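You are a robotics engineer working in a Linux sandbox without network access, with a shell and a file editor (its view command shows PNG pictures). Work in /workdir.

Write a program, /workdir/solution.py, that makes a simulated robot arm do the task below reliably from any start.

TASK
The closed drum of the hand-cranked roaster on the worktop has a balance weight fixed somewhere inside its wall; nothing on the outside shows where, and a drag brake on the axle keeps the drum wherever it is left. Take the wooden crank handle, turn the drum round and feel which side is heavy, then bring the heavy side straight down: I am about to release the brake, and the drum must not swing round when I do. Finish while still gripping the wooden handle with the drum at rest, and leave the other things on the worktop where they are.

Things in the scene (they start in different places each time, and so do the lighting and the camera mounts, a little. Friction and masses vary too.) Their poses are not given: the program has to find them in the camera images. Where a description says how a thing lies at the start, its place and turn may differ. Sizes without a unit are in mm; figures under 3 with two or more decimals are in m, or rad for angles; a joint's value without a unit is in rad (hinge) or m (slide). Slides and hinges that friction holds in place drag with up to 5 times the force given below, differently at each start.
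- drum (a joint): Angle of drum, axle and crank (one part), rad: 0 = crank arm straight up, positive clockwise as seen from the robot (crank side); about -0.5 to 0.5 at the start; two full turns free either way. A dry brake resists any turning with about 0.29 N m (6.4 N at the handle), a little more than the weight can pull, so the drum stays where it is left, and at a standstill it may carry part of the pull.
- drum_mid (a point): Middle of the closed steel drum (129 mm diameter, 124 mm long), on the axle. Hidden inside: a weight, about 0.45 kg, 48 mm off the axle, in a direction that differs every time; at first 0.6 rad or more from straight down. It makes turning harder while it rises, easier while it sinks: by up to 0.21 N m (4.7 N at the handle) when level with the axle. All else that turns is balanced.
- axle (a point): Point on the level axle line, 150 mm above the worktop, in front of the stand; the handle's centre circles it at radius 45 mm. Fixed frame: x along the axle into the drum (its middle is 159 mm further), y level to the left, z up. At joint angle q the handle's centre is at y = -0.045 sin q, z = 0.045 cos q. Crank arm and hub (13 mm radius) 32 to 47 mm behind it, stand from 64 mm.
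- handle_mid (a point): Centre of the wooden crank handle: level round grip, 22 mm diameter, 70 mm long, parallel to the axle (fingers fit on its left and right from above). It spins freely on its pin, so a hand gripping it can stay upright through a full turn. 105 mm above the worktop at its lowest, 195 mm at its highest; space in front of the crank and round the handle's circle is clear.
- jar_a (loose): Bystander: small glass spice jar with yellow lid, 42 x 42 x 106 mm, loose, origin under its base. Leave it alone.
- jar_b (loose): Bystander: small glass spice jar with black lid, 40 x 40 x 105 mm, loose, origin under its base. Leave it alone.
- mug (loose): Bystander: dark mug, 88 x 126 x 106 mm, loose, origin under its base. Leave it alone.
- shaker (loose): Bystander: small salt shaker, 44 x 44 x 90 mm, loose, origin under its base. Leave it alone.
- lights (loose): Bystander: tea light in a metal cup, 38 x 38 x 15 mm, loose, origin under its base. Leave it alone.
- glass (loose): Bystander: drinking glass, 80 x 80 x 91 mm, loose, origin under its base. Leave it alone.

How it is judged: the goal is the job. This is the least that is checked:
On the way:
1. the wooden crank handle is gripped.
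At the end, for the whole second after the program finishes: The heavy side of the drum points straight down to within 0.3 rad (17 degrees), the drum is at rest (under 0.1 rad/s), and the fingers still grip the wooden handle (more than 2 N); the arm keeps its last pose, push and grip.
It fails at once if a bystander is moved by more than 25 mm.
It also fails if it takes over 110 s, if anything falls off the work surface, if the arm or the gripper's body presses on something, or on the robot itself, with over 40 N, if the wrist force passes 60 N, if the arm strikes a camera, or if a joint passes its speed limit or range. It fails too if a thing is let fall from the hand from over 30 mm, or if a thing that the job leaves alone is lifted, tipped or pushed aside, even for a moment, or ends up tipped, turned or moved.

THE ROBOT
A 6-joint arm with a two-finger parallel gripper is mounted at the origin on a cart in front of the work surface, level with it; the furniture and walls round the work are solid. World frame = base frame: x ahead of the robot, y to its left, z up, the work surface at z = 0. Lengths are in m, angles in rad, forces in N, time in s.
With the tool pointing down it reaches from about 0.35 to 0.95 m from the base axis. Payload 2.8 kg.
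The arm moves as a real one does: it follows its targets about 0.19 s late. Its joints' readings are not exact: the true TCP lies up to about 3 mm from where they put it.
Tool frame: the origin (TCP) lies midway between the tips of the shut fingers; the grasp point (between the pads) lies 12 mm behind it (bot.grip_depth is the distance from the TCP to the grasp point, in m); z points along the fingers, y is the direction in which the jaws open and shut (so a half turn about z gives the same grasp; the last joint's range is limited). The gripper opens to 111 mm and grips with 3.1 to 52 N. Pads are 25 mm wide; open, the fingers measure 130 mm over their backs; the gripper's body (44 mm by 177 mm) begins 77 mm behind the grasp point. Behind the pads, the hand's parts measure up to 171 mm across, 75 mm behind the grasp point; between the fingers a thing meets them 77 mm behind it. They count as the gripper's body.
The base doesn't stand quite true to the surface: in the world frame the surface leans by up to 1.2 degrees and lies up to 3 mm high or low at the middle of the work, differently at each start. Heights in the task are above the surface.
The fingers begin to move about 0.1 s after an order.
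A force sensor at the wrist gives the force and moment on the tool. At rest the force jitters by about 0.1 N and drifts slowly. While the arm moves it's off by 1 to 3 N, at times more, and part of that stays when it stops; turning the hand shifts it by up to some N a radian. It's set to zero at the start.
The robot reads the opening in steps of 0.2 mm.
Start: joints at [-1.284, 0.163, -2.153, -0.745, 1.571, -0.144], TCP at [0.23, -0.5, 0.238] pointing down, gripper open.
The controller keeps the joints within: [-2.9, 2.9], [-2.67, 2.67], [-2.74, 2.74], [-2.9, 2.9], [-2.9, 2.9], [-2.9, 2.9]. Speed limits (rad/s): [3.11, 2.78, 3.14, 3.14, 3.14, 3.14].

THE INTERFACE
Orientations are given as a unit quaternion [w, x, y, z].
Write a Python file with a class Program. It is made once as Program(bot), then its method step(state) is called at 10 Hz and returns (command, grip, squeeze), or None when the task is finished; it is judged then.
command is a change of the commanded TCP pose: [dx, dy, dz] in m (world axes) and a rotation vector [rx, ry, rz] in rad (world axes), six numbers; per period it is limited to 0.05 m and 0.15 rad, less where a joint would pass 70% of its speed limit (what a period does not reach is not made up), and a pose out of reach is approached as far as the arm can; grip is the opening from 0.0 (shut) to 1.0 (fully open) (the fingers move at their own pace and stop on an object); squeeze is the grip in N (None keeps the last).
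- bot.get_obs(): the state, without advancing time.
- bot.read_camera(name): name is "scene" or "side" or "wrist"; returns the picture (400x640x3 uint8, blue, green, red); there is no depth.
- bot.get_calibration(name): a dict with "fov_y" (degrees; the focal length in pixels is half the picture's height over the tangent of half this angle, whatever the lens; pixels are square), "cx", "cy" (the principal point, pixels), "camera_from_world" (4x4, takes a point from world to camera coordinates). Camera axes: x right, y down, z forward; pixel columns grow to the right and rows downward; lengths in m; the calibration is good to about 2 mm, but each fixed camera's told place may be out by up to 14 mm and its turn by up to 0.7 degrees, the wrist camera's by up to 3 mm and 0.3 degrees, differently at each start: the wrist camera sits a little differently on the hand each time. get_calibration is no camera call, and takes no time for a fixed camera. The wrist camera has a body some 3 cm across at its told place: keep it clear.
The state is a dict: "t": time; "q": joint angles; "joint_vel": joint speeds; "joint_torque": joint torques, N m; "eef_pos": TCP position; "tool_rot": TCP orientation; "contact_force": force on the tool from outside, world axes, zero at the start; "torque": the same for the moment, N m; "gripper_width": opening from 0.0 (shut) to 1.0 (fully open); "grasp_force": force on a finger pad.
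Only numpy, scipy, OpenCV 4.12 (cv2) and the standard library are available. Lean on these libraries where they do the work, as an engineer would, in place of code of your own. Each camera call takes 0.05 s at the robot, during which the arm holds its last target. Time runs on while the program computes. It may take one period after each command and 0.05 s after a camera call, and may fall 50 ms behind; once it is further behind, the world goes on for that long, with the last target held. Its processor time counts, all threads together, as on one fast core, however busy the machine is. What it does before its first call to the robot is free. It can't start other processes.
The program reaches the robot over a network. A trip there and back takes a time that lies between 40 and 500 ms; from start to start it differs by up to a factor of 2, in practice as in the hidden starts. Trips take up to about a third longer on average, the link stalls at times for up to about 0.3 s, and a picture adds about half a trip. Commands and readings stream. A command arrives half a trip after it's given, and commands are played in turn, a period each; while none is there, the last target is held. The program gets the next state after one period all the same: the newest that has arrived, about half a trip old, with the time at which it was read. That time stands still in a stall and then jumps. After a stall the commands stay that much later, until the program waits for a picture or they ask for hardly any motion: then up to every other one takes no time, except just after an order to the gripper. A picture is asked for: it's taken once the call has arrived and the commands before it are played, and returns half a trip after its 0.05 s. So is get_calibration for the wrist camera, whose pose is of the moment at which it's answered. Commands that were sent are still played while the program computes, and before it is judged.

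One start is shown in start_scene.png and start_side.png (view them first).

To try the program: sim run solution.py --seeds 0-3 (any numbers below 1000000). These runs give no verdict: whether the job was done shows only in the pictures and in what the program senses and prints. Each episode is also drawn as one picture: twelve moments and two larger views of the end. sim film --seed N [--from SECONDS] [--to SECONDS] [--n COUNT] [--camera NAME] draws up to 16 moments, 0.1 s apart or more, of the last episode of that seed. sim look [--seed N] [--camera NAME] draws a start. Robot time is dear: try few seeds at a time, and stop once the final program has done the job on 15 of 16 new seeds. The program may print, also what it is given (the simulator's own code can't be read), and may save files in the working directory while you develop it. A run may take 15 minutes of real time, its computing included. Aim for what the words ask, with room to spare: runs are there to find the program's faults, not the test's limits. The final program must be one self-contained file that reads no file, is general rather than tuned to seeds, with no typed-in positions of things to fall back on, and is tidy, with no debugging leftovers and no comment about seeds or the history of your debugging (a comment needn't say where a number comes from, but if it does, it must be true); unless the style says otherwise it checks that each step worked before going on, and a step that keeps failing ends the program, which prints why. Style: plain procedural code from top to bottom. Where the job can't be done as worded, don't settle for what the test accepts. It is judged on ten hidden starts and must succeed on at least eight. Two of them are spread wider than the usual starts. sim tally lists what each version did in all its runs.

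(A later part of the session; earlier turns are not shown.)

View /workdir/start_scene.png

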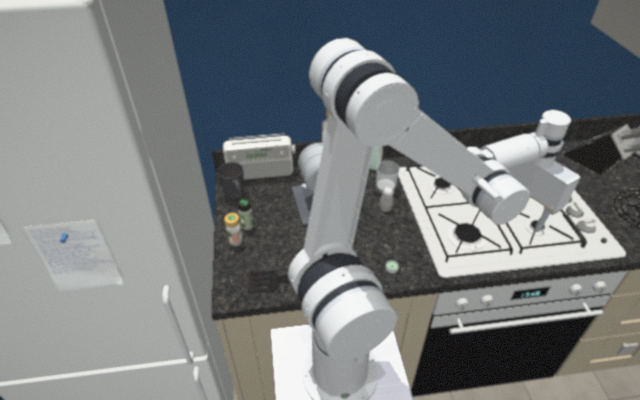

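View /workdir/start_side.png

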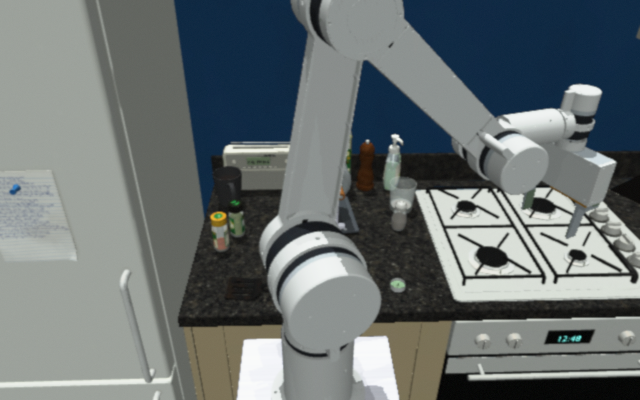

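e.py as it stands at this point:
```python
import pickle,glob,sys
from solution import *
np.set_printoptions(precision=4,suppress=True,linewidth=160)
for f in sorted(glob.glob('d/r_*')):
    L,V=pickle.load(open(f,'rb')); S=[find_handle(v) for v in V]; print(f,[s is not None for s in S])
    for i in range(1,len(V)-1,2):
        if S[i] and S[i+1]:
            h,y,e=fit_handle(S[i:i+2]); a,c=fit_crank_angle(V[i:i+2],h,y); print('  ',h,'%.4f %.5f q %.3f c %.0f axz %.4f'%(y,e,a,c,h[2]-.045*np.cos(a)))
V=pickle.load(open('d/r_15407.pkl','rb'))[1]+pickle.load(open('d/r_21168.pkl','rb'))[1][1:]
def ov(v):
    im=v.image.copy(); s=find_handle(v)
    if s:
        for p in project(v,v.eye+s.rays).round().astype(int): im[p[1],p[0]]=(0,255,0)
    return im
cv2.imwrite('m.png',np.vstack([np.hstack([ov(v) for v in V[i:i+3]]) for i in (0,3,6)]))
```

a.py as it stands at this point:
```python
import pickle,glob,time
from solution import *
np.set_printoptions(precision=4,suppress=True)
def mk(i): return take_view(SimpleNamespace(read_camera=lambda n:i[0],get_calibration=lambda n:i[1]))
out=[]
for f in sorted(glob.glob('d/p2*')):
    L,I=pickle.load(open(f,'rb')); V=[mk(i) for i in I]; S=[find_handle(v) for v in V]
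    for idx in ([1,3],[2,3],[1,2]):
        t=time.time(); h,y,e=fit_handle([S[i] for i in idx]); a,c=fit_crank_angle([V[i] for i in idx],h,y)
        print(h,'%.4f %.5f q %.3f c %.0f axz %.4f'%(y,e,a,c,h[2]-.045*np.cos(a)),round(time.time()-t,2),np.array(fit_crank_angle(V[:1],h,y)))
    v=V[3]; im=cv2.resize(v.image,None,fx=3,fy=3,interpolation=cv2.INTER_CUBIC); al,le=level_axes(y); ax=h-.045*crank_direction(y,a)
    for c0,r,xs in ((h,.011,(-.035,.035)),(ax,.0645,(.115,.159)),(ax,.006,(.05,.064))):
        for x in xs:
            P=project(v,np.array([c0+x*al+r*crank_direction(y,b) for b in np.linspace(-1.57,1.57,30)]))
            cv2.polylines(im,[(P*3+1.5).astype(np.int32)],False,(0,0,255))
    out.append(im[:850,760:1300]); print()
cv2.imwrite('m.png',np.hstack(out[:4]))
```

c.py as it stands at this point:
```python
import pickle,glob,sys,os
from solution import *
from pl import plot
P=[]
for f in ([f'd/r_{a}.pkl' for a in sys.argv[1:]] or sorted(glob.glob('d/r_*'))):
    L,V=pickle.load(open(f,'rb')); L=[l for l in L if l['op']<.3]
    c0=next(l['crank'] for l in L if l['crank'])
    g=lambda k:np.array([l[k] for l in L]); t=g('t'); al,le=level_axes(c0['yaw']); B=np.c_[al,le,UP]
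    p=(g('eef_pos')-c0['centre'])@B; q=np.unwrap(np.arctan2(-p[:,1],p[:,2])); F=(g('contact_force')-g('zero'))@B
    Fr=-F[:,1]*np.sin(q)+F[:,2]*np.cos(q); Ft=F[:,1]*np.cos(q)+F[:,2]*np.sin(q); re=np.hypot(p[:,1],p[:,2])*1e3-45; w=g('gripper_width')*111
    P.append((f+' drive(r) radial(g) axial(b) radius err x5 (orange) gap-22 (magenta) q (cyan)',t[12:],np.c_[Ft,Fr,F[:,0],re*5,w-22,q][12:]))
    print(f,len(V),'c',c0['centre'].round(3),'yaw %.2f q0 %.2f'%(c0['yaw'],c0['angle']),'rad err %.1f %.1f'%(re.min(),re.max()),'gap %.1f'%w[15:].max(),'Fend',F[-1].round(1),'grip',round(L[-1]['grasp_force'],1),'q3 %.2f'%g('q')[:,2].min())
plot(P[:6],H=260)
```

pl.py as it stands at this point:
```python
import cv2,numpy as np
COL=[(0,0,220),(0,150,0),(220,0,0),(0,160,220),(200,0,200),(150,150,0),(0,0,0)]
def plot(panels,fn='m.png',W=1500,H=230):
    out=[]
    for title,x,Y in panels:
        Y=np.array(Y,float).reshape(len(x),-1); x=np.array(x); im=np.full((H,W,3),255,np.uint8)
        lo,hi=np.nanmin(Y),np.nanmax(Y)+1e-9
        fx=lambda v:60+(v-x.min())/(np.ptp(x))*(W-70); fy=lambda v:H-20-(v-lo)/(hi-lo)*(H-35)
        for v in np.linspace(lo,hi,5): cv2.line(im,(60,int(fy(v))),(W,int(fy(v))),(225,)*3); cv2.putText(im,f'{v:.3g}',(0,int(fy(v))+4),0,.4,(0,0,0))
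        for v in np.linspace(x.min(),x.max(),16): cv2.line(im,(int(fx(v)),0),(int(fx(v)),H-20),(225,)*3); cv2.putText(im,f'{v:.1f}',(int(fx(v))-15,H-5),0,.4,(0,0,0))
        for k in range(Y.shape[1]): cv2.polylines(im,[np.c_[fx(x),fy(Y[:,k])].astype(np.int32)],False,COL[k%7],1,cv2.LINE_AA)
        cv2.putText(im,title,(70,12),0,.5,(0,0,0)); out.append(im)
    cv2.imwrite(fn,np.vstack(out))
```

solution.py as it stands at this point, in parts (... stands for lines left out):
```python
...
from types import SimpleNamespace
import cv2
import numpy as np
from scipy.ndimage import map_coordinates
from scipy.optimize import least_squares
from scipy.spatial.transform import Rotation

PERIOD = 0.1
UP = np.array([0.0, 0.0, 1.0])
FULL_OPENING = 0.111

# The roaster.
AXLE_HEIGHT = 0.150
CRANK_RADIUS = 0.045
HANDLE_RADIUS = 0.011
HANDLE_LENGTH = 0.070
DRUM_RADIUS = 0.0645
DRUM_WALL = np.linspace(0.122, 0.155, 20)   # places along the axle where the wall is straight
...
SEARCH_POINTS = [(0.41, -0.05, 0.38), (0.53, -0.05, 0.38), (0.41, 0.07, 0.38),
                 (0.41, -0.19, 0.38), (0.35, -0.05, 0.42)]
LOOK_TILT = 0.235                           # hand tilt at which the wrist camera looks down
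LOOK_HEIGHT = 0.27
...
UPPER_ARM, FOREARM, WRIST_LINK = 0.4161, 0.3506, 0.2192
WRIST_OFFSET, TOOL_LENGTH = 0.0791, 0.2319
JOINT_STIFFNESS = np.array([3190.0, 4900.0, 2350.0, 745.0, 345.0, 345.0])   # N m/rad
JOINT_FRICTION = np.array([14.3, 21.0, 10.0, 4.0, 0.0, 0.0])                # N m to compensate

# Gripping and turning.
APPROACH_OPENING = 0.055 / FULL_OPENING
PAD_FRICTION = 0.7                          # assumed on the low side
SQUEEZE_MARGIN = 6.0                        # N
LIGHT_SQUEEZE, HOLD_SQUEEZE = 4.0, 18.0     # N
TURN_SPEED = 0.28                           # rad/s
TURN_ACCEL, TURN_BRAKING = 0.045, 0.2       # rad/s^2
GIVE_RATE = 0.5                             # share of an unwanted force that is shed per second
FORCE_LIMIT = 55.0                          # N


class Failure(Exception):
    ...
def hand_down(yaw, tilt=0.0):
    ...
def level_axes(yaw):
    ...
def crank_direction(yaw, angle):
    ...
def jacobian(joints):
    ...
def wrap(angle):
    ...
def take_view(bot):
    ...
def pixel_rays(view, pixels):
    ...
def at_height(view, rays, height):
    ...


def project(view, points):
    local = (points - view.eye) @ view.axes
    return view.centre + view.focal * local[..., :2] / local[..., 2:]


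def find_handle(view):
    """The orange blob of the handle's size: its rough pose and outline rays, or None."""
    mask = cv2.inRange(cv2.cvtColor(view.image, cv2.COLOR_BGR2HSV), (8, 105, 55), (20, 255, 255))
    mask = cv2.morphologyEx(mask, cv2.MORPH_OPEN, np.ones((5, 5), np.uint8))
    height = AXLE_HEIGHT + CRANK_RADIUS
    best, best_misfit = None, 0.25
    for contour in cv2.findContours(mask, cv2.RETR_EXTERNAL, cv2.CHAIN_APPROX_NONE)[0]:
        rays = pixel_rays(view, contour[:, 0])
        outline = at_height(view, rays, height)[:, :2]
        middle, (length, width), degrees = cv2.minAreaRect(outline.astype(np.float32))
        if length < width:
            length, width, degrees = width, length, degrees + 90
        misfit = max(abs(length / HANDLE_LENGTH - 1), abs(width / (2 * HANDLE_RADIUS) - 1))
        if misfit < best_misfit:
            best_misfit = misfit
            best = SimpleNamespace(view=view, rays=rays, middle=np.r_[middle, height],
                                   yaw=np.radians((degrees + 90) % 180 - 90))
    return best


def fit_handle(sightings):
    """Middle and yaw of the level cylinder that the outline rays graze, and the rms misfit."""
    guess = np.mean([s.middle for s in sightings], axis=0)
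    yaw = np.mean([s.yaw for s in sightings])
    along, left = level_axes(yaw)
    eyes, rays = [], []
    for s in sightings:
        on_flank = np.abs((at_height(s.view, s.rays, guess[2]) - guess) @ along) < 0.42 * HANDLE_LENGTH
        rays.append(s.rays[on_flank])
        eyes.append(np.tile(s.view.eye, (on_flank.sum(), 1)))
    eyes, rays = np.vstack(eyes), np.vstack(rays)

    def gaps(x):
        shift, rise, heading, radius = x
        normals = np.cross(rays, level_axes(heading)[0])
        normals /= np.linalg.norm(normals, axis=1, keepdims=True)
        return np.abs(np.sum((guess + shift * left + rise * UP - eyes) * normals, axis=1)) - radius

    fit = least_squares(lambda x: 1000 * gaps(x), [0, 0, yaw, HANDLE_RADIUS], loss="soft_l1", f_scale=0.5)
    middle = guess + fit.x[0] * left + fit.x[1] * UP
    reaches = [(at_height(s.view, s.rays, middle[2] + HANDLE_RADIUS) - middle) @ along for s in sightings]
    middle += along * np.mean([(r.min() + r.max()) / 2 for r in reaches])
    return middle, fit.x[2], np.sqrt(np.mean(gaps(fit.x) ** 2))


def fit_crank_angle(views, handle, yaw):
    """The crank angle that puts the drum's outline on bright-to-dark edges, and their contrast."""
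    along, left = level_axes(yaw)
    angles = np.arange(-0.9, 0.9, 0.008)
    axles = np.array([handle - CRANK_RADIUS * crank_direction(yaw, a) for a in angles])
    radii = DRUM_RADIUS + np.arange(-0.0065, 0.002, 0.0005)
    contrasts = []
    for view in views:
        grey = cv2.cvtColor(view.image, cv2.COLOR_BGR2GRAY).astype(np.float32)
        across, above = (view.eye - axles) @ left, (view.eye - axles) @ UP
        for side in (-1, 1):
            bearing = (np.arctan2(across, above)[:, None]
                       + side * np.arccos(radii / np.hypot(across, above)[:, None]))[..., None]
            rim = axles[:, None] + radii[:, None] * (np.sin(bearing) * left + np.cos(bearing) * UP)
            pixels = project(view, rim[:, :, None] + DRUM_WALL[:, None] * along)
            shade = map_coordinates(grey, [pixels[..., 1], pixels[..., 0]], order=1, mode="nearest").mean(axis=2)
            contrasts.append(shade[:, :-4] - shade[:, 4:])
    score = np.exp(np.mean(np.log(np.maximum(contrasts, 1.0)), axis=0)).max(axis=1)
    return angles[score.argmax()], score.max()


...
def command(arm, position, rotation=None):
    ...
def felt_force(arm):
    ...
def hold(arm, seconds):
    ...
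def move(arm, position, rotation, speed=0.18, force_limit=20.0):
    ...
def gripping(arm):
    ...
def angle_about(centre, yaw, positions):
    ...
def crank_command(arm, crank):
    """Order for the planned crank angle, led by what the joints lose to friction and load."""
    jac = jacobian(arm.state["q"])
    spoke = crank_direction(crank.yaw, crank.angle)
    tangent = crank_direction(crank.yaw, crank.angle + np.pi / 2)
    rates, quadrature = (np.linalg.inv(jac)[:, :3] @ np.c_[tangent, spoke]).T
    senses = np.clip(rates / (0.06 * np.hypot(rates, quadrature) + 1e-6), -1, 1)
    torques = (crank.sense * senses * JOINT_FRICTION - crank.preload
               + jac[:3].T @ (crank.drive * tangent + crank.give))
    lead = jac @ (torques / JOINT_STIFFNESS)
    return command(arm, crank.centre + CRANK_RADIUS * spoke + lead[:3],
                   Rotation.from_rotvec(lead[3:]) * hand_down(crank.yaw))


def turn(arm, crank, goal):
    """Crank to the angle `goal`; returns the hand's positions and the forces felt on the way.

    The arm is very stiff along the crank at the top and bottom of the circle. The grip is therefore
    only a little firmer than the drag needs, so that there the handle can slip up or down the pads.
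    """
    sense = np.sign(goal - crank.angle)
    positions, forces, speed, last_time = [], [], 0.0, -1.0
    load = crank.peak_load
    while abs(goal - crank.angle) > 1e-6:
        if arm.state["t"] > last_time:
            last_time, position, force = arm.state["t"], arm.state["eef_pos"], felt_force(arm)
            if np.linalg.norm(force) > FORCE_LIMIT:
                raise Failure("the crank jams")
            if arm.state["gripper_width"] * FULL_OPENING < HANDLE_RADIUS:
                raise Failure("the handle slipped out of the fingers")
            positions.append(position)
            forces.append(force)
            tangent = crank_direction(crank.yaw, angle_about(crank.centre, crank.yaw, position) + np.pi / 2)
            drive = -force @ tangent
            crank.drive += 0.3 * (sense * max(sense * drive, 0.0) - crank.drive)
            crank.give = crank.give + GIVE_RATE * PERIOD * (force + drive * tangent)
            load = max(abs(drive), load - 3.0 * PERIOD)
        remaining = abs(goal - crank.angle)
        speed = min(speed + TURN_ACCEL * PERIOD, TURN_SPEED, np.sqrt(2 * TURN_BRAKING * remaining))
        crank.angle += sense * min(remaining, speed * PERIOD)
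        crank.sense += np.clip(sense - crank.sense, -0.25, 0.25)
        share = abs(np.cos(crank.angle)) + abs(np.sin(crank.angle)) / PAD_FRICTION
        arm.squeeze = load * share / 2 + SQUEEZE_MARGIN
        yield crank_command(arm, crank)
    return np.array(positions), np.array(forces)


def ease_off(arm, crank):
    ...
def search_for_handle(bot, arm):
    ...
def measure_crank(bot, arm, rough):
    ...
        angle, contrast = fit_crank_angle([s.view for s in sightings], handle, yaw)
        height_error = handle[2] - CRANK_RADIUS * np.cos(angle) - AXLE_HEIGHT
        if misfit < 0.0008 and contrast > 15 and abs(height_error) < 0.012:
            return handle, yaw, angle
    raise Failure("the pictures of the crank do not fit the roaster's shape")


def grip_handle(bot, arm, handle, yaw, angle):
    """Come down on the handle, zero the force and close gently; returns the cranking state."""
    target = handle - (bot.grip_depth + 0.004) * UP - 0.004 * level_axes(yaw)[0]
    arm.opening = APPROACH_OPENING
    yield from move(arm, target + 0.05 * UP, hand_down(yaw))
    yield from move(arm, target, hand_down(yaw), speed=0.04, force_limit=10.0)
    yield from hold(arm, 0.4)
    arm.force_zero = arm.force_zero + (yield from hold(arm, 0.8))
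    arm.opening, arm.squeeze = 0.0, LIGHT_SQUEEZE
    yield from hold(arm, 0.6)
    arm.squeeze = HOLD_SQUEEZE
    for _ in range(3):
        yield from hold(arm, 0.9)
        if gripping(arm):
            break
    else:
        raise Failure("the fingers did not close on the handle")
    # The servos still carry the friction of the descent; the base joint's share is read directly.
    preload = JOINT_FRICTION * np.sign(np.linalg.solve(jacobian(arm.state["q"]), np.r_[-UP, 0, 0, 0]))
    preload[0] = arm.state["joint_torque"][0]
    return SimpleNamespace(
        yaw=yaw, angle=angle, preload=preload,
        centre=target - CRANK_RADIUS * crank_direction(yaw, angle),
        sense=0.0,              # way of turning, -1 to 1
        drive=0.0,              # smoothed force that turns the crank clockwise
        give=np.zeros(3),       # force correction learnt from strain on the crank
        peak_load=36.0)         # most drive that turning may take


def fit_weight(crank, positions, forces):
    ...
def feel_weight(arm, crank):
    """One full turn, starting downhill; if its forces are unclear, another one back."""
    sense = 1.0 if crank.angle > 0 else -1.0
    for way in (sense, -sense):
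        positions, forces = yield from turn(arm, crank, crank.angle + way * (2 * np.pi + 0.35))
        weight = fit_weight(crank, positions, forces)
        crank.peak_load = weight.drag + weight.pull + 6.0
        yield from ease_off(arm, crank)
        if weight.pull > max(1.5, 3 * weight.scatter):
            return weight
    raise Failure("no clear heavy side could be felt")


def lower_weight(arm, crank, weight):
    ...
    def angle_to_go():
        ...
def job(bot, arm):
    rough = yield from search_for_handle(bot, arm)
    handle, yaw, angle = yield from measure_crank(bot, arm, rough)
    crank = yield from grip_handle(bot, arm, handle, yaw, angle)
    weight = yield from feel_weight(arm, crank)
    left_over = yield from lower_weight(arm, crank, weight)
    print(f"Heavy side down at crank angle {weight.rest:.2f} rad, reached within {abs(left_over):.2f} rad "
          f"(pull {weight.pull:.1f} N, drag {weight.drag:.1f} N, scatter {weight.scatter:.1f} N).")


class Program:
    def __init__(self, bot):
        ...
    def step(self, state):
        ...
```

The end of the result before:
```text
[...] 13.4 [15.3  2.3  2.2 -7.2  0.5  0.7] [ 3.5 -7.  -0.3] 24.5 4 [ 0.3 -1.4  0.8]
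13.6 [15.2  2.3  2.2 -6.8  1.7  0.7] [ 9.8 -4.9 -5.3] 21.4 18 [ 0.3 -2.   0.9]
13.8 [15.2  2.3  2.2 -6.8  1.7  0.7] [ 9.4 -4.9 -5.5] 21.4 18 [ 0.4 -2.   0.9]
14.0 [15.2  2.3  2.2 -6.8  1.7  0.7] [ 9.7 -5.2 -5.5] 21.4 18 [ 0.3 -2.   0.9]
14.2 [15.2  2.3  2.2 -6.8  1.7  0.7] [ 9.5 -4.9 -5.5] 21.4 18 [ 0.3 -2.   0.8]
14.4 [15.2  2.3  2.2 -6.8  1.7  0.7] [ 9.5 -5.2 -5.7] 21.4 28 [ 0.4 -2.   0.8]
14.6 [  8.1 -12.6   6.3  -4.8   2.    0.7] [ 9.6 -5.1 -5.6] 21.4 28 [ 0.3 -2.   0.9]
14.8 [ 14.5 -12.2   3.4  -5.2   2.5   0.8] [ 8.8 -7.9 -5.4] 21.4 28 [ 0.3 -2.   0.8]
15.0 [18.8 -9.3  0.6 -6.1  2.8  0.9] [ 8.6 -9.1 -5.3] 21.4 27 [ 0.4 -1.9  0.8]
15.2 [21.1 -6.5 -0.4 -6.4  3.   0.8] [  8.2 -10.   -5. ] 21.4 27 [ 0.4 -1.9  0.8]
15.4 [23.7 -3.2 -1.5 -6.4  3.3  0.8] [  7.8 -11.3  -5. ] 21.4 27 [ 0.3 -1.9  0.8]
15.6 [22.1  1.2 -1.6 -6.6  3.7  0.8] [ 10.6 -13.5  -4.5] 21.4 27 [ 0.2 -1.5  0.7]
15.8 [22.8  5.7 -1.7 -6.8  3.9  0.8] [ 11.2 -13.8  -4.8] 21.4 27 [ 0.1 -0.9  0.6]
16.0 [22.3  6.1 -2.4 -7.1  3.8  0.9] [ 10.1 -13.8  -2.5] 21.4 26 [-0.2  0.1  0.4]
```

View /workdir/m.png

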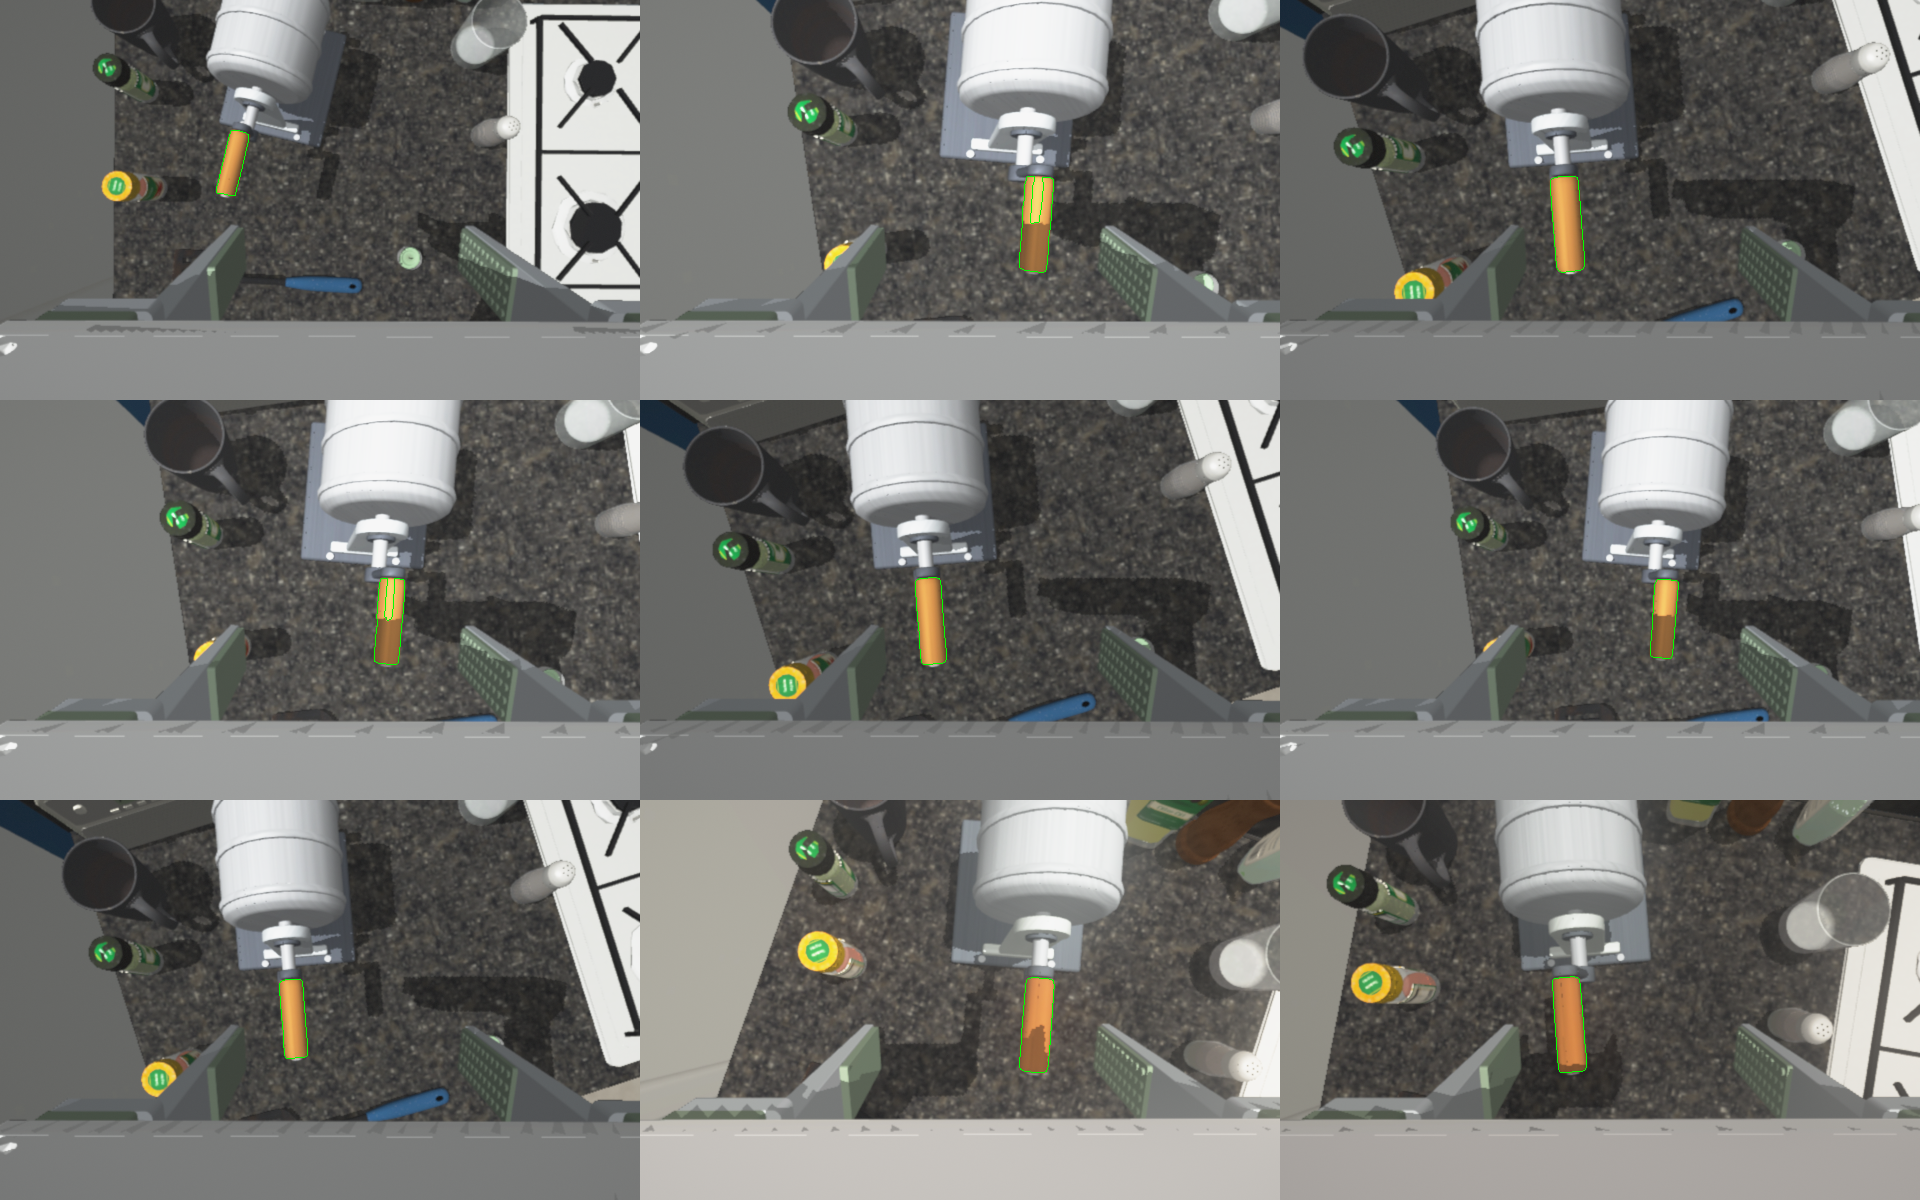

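```bash
cd /workdir; python3 - <<'E'
s=open('solution.py').read()
def rep(a,b):
    global s
    assert s.count(a)==1,a
    s=s.replace(a,b)
rep('''def find_handle(view):
''','''def orange_outlines(image):
    """Convex outlines of the blobs with the wood's colour, which glare turns pale yellow."""
    hsv = cv2.cvtColor(image, cv2.COLOR_BGR2HSV)
    mask = cv2.inRange(hsv, (7, 105, 55), (20, 255, 255)) | cv2.inRange(hsv, (7, 70, 235), (32, 170, 255))
    mask = cv2.morphologyEx(mask, cv2.MORPH_OPEN, np.ones((5, 5), np.uint8))
    for contour in cv2.findContours(mask, cv2.RETR_EXTERNAL, cv2.CHAIN_APPROX_SIMPLE)[0]:
        cv2.fillConvexPoly(mask, cv2.convexHull(contour), 255)
    return cv2.findContours(mask, cv2.RETR_EXTERNAL, cv2.CHAIN_APPROX_NONE)[0]


def find_handle(view):
''')
rep('''    mask = cv2.inRange(cv2.cvtColor(view.image, cv2.COLOR_BGR2HSV), (8, 105, 55), (20, 255, 255))
    mask = cv2.morphologyEx(mask, cv2.MORPH_OPEN, np.ones((5, 5), np.uint8))
''','')
rep("for contour in cv2.findContours(mask, cv2.RETR_EXTERNAL, cv2.CHAIN_APPROX_NONE)[0]:","for contour in orange_outlines(view.image):")
rep("    arm.opening, arm.squeeze = 0.0, LIGHT_SQUEEZE\n","    unloaded = arm.state[\"eef_pos\"]\n    arm.opening, arm.squeeze = 0.0, LIGHT_SQUEEZE\n")
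rep("    target = handle - (bot.grip_depth + 0.004) * UP - 0.004 * level_axes(yaw)[0]\n","    along, left = level_axes(yaw)\n    target = handle - (bot.grip_depth + 0.004) * UP - 0.004 * along\n")
rep("    # The servos still carry","    # Closing draws the soft wrist sideways to where the handle really is.\n    gripped_at = target + ((arm.state[\"eef_pos\"] - unloaded) @ left) * left\n    # The servos still carry")
rep("centre=target - CRANK","centre=gripped_at - CRANK")
rep("peak_load=36.0)         # most drive that turning may take","drag=22.0)              # drive that the grip is set for as a turn starts")
rep("load = crank.peak_load","load = crank.drag")
rep("crank.peak_load = weight.drag + weight.pull + 6.0","crank.drag = weight.drag")
open('solution.py','w').write(s)
E
python3 e.py; python3 a.py | sed -n '3~4p'; cat solution.py tail.txt > dev.py; mkdir -p old; mv d/r_* old; sim run dev.py --seeds 10-15 | grep -v drawn; python3 c.py
```

View /workdir/m.png

```text
d/r_1489.pkl [True, True, True]
   [ 0.4312 -0.0562  0.1938] -0.2711 0.00030 q 0.308 c 56 axz 0.1510
d/r_15407.pkl [True, True, True, True, True, True, True]
   [0.4707 0.064  0.1941] -0.2368 0.00027 q 0.108 c 55 axz 0.1494
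   [0.4709 0.0639 0.1933] -0.2367 0.00035 q 0.108 c 50 axz 0.1486
   [0.4711 0.0638 0.1937] -0.2385 0.00035 q 0.108 c 45 axz 0.1489
d/r_21168.pkl [True, True, True]
   [ 0.4885 -0.0078  0.1916] 0.2456 0.00024 q -0.180 c 39 axz 0.1474
d/r_54048.pkl [True, True, True]
   [ 0.4626 -0.1024  0.1861] 0.0388 0.00032 q -0.404 c 53 axz 0.1447
[ 0.4232 -0.1168  0.194 ] 0.1462 0.00021 q 0.220 c 36 axz 0.1500 0.03 [ 0.188  35.1401]
[0.4264 0.006  0.1927] -0.1577 0.00027 q -0.188 c 50 axz 0.1485 0.03 [-0.212  31.9955]
[0.4417 0.0001 0.1871] -0.1292 0.00030 q -0.428 c 47 axz 0.1462 0.03 [-0.428  39.4062]
[0.4457 0.009  0.1886] 0.1577 0.00027 q 0.348 c 59 axz 0.1463 0.03 [ 0.356  52.5523]
[ 0.4534 -0.0445  0.1931] -0.0756 0.00010 q 0.492 c 49 axz 0.1535 0.03 [ 0.668  41.5148]
seed 10: ran (64.03 s)
  peaks (forces smoothed over 0.04 s; joint_speed as a share of its limit): {'wrist_N': 31.84, 'joint_speed': 0.32}
  printed:
    Heavy side down at crank angle -1.74 rad, reached within 0.02 rad (pull 4.5 N, drag 16.7 N, scatter 0.2 N).
    d/r_65293.pkl
seed 11: ran (63.62 s)
  peaks (forces smoothed over 0.04 s; joint_speed as a share of its limit): {'wrist_N': 33.23, 'joint_speed': 0.31}
  printed:
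    Heavy side down at crank angle 1.41 rad, reached within 0.00 rad (pull 5.2 N, drag 22.4 N, scatter 0.3 N).
    d/r_31801.pkl
seed 12: ran (63.38 s)
  peaks (forces smoothed over 0.04 s; joint_speed as a share of its limit): {'wrist_N': 26.94, 'joint_speed': 0.24}
  printed:
    Heavy side down at crank angle -2.14 rad, reached within 0.00 rad (pull 4.8 N, drag 10.3 N, scatter 0.3 N).
    d/r_34870.pkl
seed 13: ran (64.6 s)
  peaks (forces smoothed over 0.04 s; joint_speed as a share of its limit): {'wrist_N': 31.36, 'joint_speed': 0.31}
  printed:
    Heavy side down at crank angle 1.41 rad, reached within 0.01 rad (pull 5.2 N, drag 14.3 N, scatter 0.2 N).
    d/r_44209.pkl
seed 14: ran (66.29 s)
  peaks (forces smoothed over 0.04 s; joint_speed as a share of its limit): {'wrist_N': 29.78, 'joint_speed': 0.28}
  printed:
    Heavy side down at crank angle 2.96 rad, reached within 0.00 rad (pull 4.6 N, drag 11.6 N, scatter 0.2 N).
    d/r_33167.pkl
seed 15: ran (64.74 s)
  peaks (forces smoothed over 0.04 s; joint_speed as a share of its limit): {'wrist_N': 24.71, 'joint_speed': 0.28}
  printed:
    Heavy side down at crank angle -1.69 rad, reached within 0.08 rad (pull 4.3 N, drag 8.7 N, scatter 0.3 N).
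    d/r_58626.pkl
6 run
d/r_31801.pkl 3 c [ 0.42  -0.053  0.129] yaw -0.27 q0 -0.36 rad err -0.5 1.5 gap 21.7 Fend [ 0.5 -6.2 -0.6] grip 18.0 q3 -2.65
d/r_33167.pkl 3 c [ 0.44  -0.01   0.133] yaw 0.20 q0 0.12 rad err -1.6 5.8 gap 22.1 Fend [4.2 3.4 0.4] grip 18.0 q3 -2.61
d/r_34870.pkl 3 c [0.468 0.09  0.136] yaw -0.19 q0 -0.16 rad err -2.7 3.3 gap 21.9 Fend [ 2.7 -6.   3.8] grip 18.0 q3 -2.52
d/r_44209.pkl 3 c [ 0.44  -0.023  0.134] yaw -0.14 q0 -0.42 rad err -0.7 2.3 gap 21.7 Fend [ 6.1 -3.4 -0.8] grip 18.0 q3 -2.60
d/r_58626.pkl 3 c [0.437 0.086 0.135] yaw -0.26 q0 0.09 rad err -5.3 4.4 gap 22.3 Fend [-5.5 11.6 -1.3] grip 18.0 q3 -2.62
d/r_65293.pkl 3 c [ 0.449 -0.034  0.133] yaw -0.20 q0 0.02 rad err -1.7 2.8 gap 21.7 Fend [ 3.3 -1.1  5.8] grip 18.0 q3 -2.58
```

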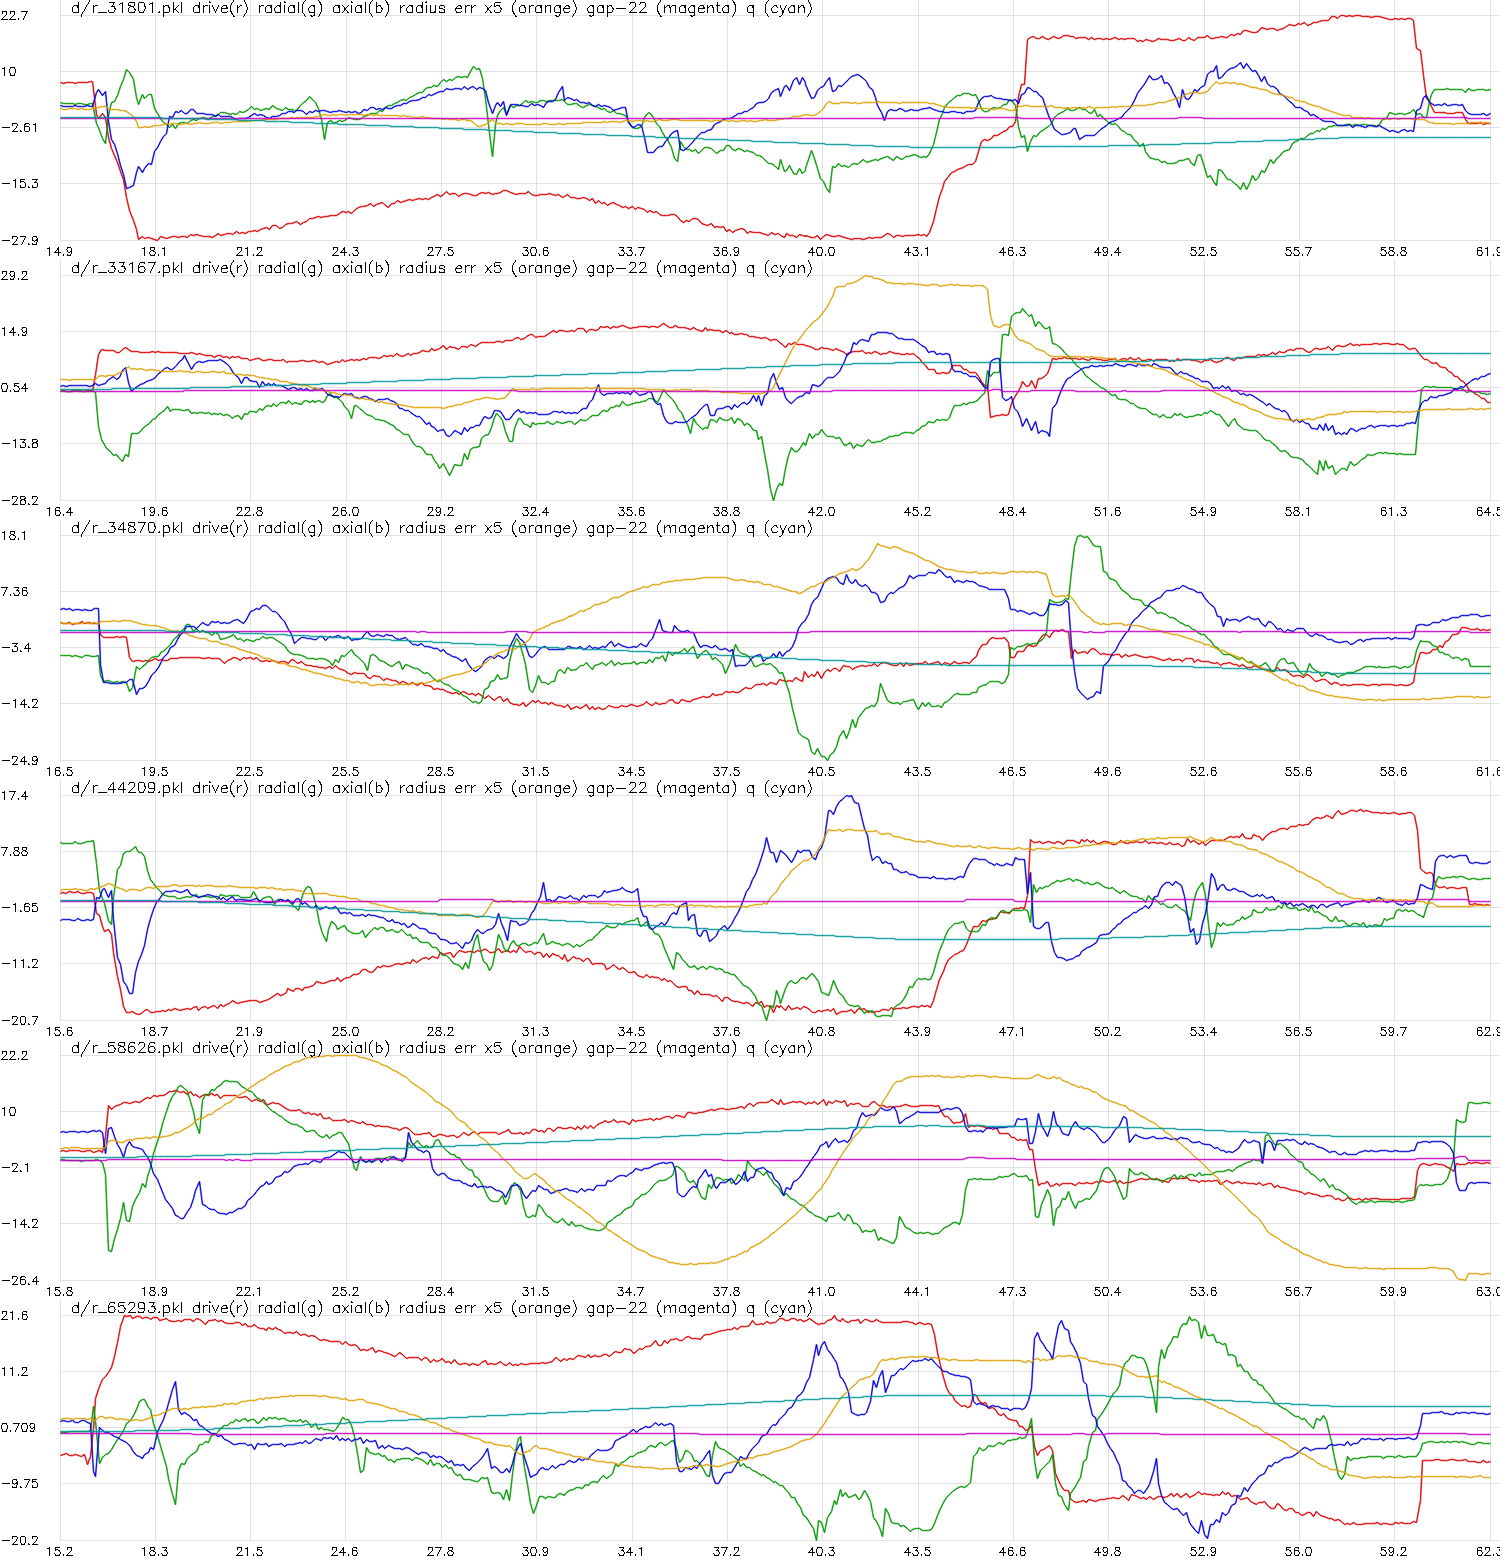

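```bash
cd /workdir; cat > e2.py <<'E'
import pickle,glob,sys
from solution import *
from pl import plot
np.set_printoptions(precision=1,suppress=True,linewidth=160)
out=[];P=[]
for n in (58626,34870,33167):
    L,V=pickle.load(open(f'd/r_{n}.pkl','rb')); S=[find_handle(v) for v in V[1:]]; h,y,e=fit_handle(S); a,c=fit_crank_angle(V[1:],h,y); print(n,a,c)
    v=V[2]; im=cv2.resize(v.image,None,fx=3,fy=3,interpolation=cv2.INTER_CUBIC); al,le=level_axes(y); ax=h-.045*crank_direction(y,a)
    for c0,r,xs in ((h,.011,(-.035,.035)),(ax,.062,(.125,.15)),(ax,.006,(.05,.064))):
        for x in xs: cv2.polylines(im,[(project(v,np.array([c0+x*al+r*crank_direction(y,b) for b in np.linspace(-1.57,1.57,30)]))*3+1.5).astype(np.int32)],False,(0,0,255))
    out.append(im[:600,600:1100]); B=np.c_[al,le,UP]
    i=next(k for k,l in enumerate(L) if l['op']<.3)
    for l in L[i+5:i+15]: print(round(l['t'],1),(l['contact_force']-l['zero'])@B,round(l['gripper_width']*111,1),round(l['grasp_force']),(l['eef_pos']-L[i]['eef_pos'])@B*1e3)
    L=[l for l in L if l['crank']]; t=np.array([l['t'] for l in L]); A=np.array([l['crank']['angle'] for l in L])
    q=np.unwrap(angle_about(L[0]['crank']['centre'],y,np.array([l['eef_pos'] for l in L])))
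    P.append(('give tangential, radial, axial; lead x100',t,[[l['crank']['give']@crank_direction(y,a+np.pi/2),l['crank']['give']@crank_direction(y,a),l['crank']['give']@al,d*100] for l,a,d in zip(L,A,q-np.interp(t-.72,t,A))]))
plot(P); cv2.imwrite('m.png',np.vstack([np.hstack(out),cv2.imread('m.png')]))
E
python3 e2.py
```

View /workdir/m.png

```text
58626 0.09200000000000086 49.55824
15.1 [ 0.3 -0.1 -0. ] 55.0 0 [ 0.  0. -0.]
15.2 [ 0.3 -0.2  0. ] 50.8 0 [0. 0. 0.]
15.3 [0.1 0.  0. ] 39.6 0 [-0.  0. -0.]
15.4 [ 0.   0.1 -0.1] 30.5 0 [-0.  0. -0.]
15.5 [4.3 1.5 0.1] 21.9 4 [-0.2  0.4 -0.1]
15.6 [4.5 1.6 0.3] 21.9 4 [-0.2  0.4 -0.1]
15.7 [ 5.7  1.4 -0.5] 21.4 18 [-0.2  0.4 -0.1]
15.8 [ 5.5  1.5 -0.3] 21.4 18 [-0.2  0.4 -0. ]
15.9 [ 5.6  1.5 -0.2] 21.4 18 [-0.2  0.4 -0. ]
16.0 [ 5.5  1.4 -0.4] 21.4 18 [-0.1  0.4 -0. ]
34870 -0.15599999999999936 53.91646
15.8 [ 0.2 -0.1  0. ] 55.0 0 [-0.  0.  0.]
15.9 [ 0.2 -0.   0.1] 55.0 0 [-0.  0. -0.]
16.0 [ 0.  -0.   0.1] 49.1 0 [-0.  0. -0.]
16.1 [0.  0.2 0.2] 37.6 0 [ 0. -0. -0.]
16.2 [-0.  -0.3  0.2] 26.5 0 [-0.  0. -0.]
16.3 [ 3.1  0.4 -4.2] 21.7 4 [-0.1  0.1 -0.1]
16.4 [ 3.3  0.4 -4.2] 21.7 4 [-0.1  0.1 -0. ]
16.5 [ 3.8  0.6 -5.1] 21.4 18 [-0.   0.1 -0. ]
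16.6 [ 4.   0.5 -5.1] 21.4 18 [-0.1  0.1 -0.1]
16.7 [ 3.8  0.5 -5. ] 21.4 18 [-0.   0.1 -0. ]
33167 0.12400000000000089 39.431232
15.7 [ 0.2 -0.  -0.3] 55.0 0 [0. 0. 0.]
15.8 [-0.1  0.1 -0.1] 55.0 0 [ 0. -0.  0.]
15.9 [0.1 0.  0. ] 50.8 0 [0. 0. 0.]
16.0 [ 0.1  0.  -0. ] 37.6 0 [-0. -0.  0.]
16.1 [0.1 0.1 0.1] 25.4 0 [ 0. -0.  0.]
16.2 [ 0.8 -0.1 -0.3] 21.9 4 [ 0. -0.  0.]
16.3 [ 0.6 -0.1 -0.1] 21.9 4 [-0. -0.  0.]
16.4 [ 0.9  0.  -0.6] 21.4 18 [-0. -0. -0.]
16.5 [ 1.1 -0.3 -0.2] 21.4 18 [-0. -0. -0.]
16.6 [ 0.8 -0.4 -0.6] 21.4 18 [-0. -0. -0.]
```

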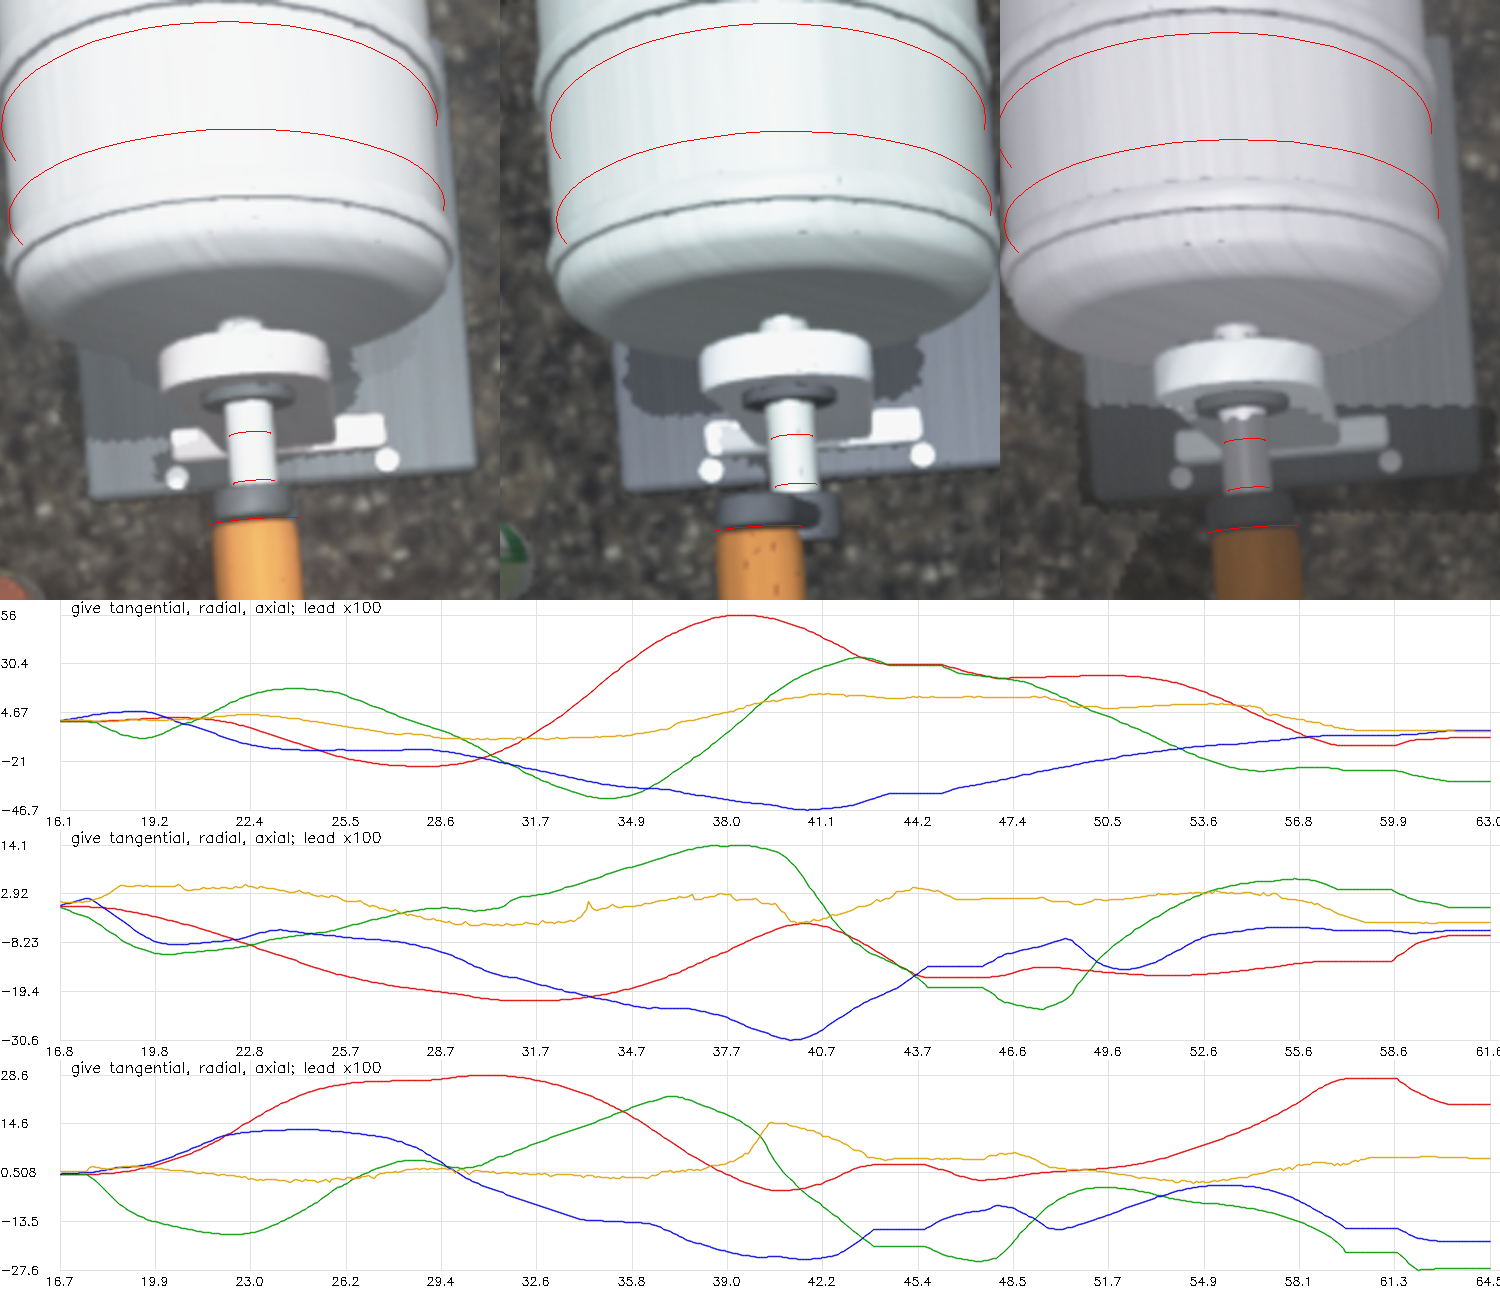

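```bash
cd /workdir; python3 - <<'E'
s=open('solution.py').read()
def rep(a,b):
    global s
    assert s.count(a)==1,a
    s=s.replace(a,b)
rep("SQUEEZE_MARGIN = 6.0                        # N\n","GRIP_DEPTH = 0.021                          # handle's centre behind the fingertips\nSQUEEZE_MARGIN = 6.0                        # N at the top and bottom, twice that at the sides\n")
rep("load * share / 2 + SQUEEZE_MARGIN","min(load * share / 2 + SQUEEZE_MARGIN * (1 + np.sin(crank.angle) ** 4), FULL_SQUEEZE)")
rep("FULL_OPENING = 0.111\n","FULL_OPENING = 0.111\nFULL_SQUEEZE = 52.0\n")
rep("    target = handle - (bot.grip_depth + 0.004) * UP - 0.004 * along\n","""    target = handle - GRIP_DEPTH * UP - 0.005 * along
    # Close to the base, leaning the wrist outward keeps the elbow off its limit.
    hand = hand_down(yaw, -np.clip(4.0 * (0.415 - np.hypot(*target[:2])), 0.0, 0.1))
""")
rep("target + 0.05 * UP, hand_down(yaw))","target + 0.055 * UP, hand)")
rep("target, hand_down(yaw), speed","target, hand, speed")
rep("yaw=yaw, angle=angle, preload","yaw=yaw, hand=hand, angle=angle, preload")
rep("* hand_down(crank.yaw))","* crank.hand)")
rep("def grip_handle(bot, arm,","def grip_handle(arm,"); rep("grip_handle(bot, arm,","grip_handle(arm,")
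open('solution.py','w').write(s)
open('dev.py','w').write(s.replace("(0.415 - np","(0.6 - np")+open('tail.txt').read())
E
mv d/r_* old; sim run dev.py --seeds 11 | grep -v drawn; cat solution.py tail.txt > dev.py; sim run dev.py --seeds 14-15; python3 c.py
```

View /workdir/m.png

```text
seed 11: ran (63.62 s)
  peaks (forces smoothed over 0.04 s; joint_speed as a share of its limit): {'wrist_N': 35.0, 'joint_speed': 0.31}
  printed:
    Heavy side down at crank angle 1.37 rad, reached within 0.01 rad (pull 5.1 N, drag 22.4 N, scatter 0.3 N).
    d/r_31801.pkl
1 run
seed 14: ran (66.39 s)
  peaks (forces smoothed over 0.04 s; joint_speed as a share of its limit): {'wrist_N': 31.77, 'joint_speed': 0.28}
  printed:
    Heavy side down at crank angle 2.96 rad, reached within 0.00 rad (pull 4.5 N, drag 11.6 N, scatter 0.2 N).
    d/r_33167.pkl
seed 15: ran (64.74 s)
  peaks (forces smoothed over 0.04 s; joint_speed as a share of its limit): {'wrist_N': 24.79, 'joint_speed': 0.28}
  printed:
    Heavy side down at crank angle -1.68 rad, reached within 0.07 rad (pull 4.4 N, drag 8.7 N, scatter 0.3 N).
    d/r_58626.pkl
seed 14 drawn, picture: /workdir/pics/film_26_14.png
seed 15 drawn, picture: /workdir/pics/film_26_15.png
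2 run
d/r_31801.pkl 3 c [ 0.419 -0.052  0.124] yaw -0.27 q0 -0.36 rad err -0.7 0.7 gap 21.4 Fend [-1.9 -6.3 -1.7] grip 18.0 q3 -2.58
d/r_33167.pkl 3 c [ 0.439 -0.01   0.127] yaw 0.20 q0 0.12 rad err -2.1 5.5 gap 22.3 Fend [5.4 0.1 2.8] grip 17.9 q3 -2.62
d/r_58626.pkl 3 c [0.436 0.087 0.129] yaw -0.26 q0 0.09 rad err -5.3 4.5 gap 22.3 Fend [-4.7 12.  -1.6] grip 18.0 q3 -2.63
```

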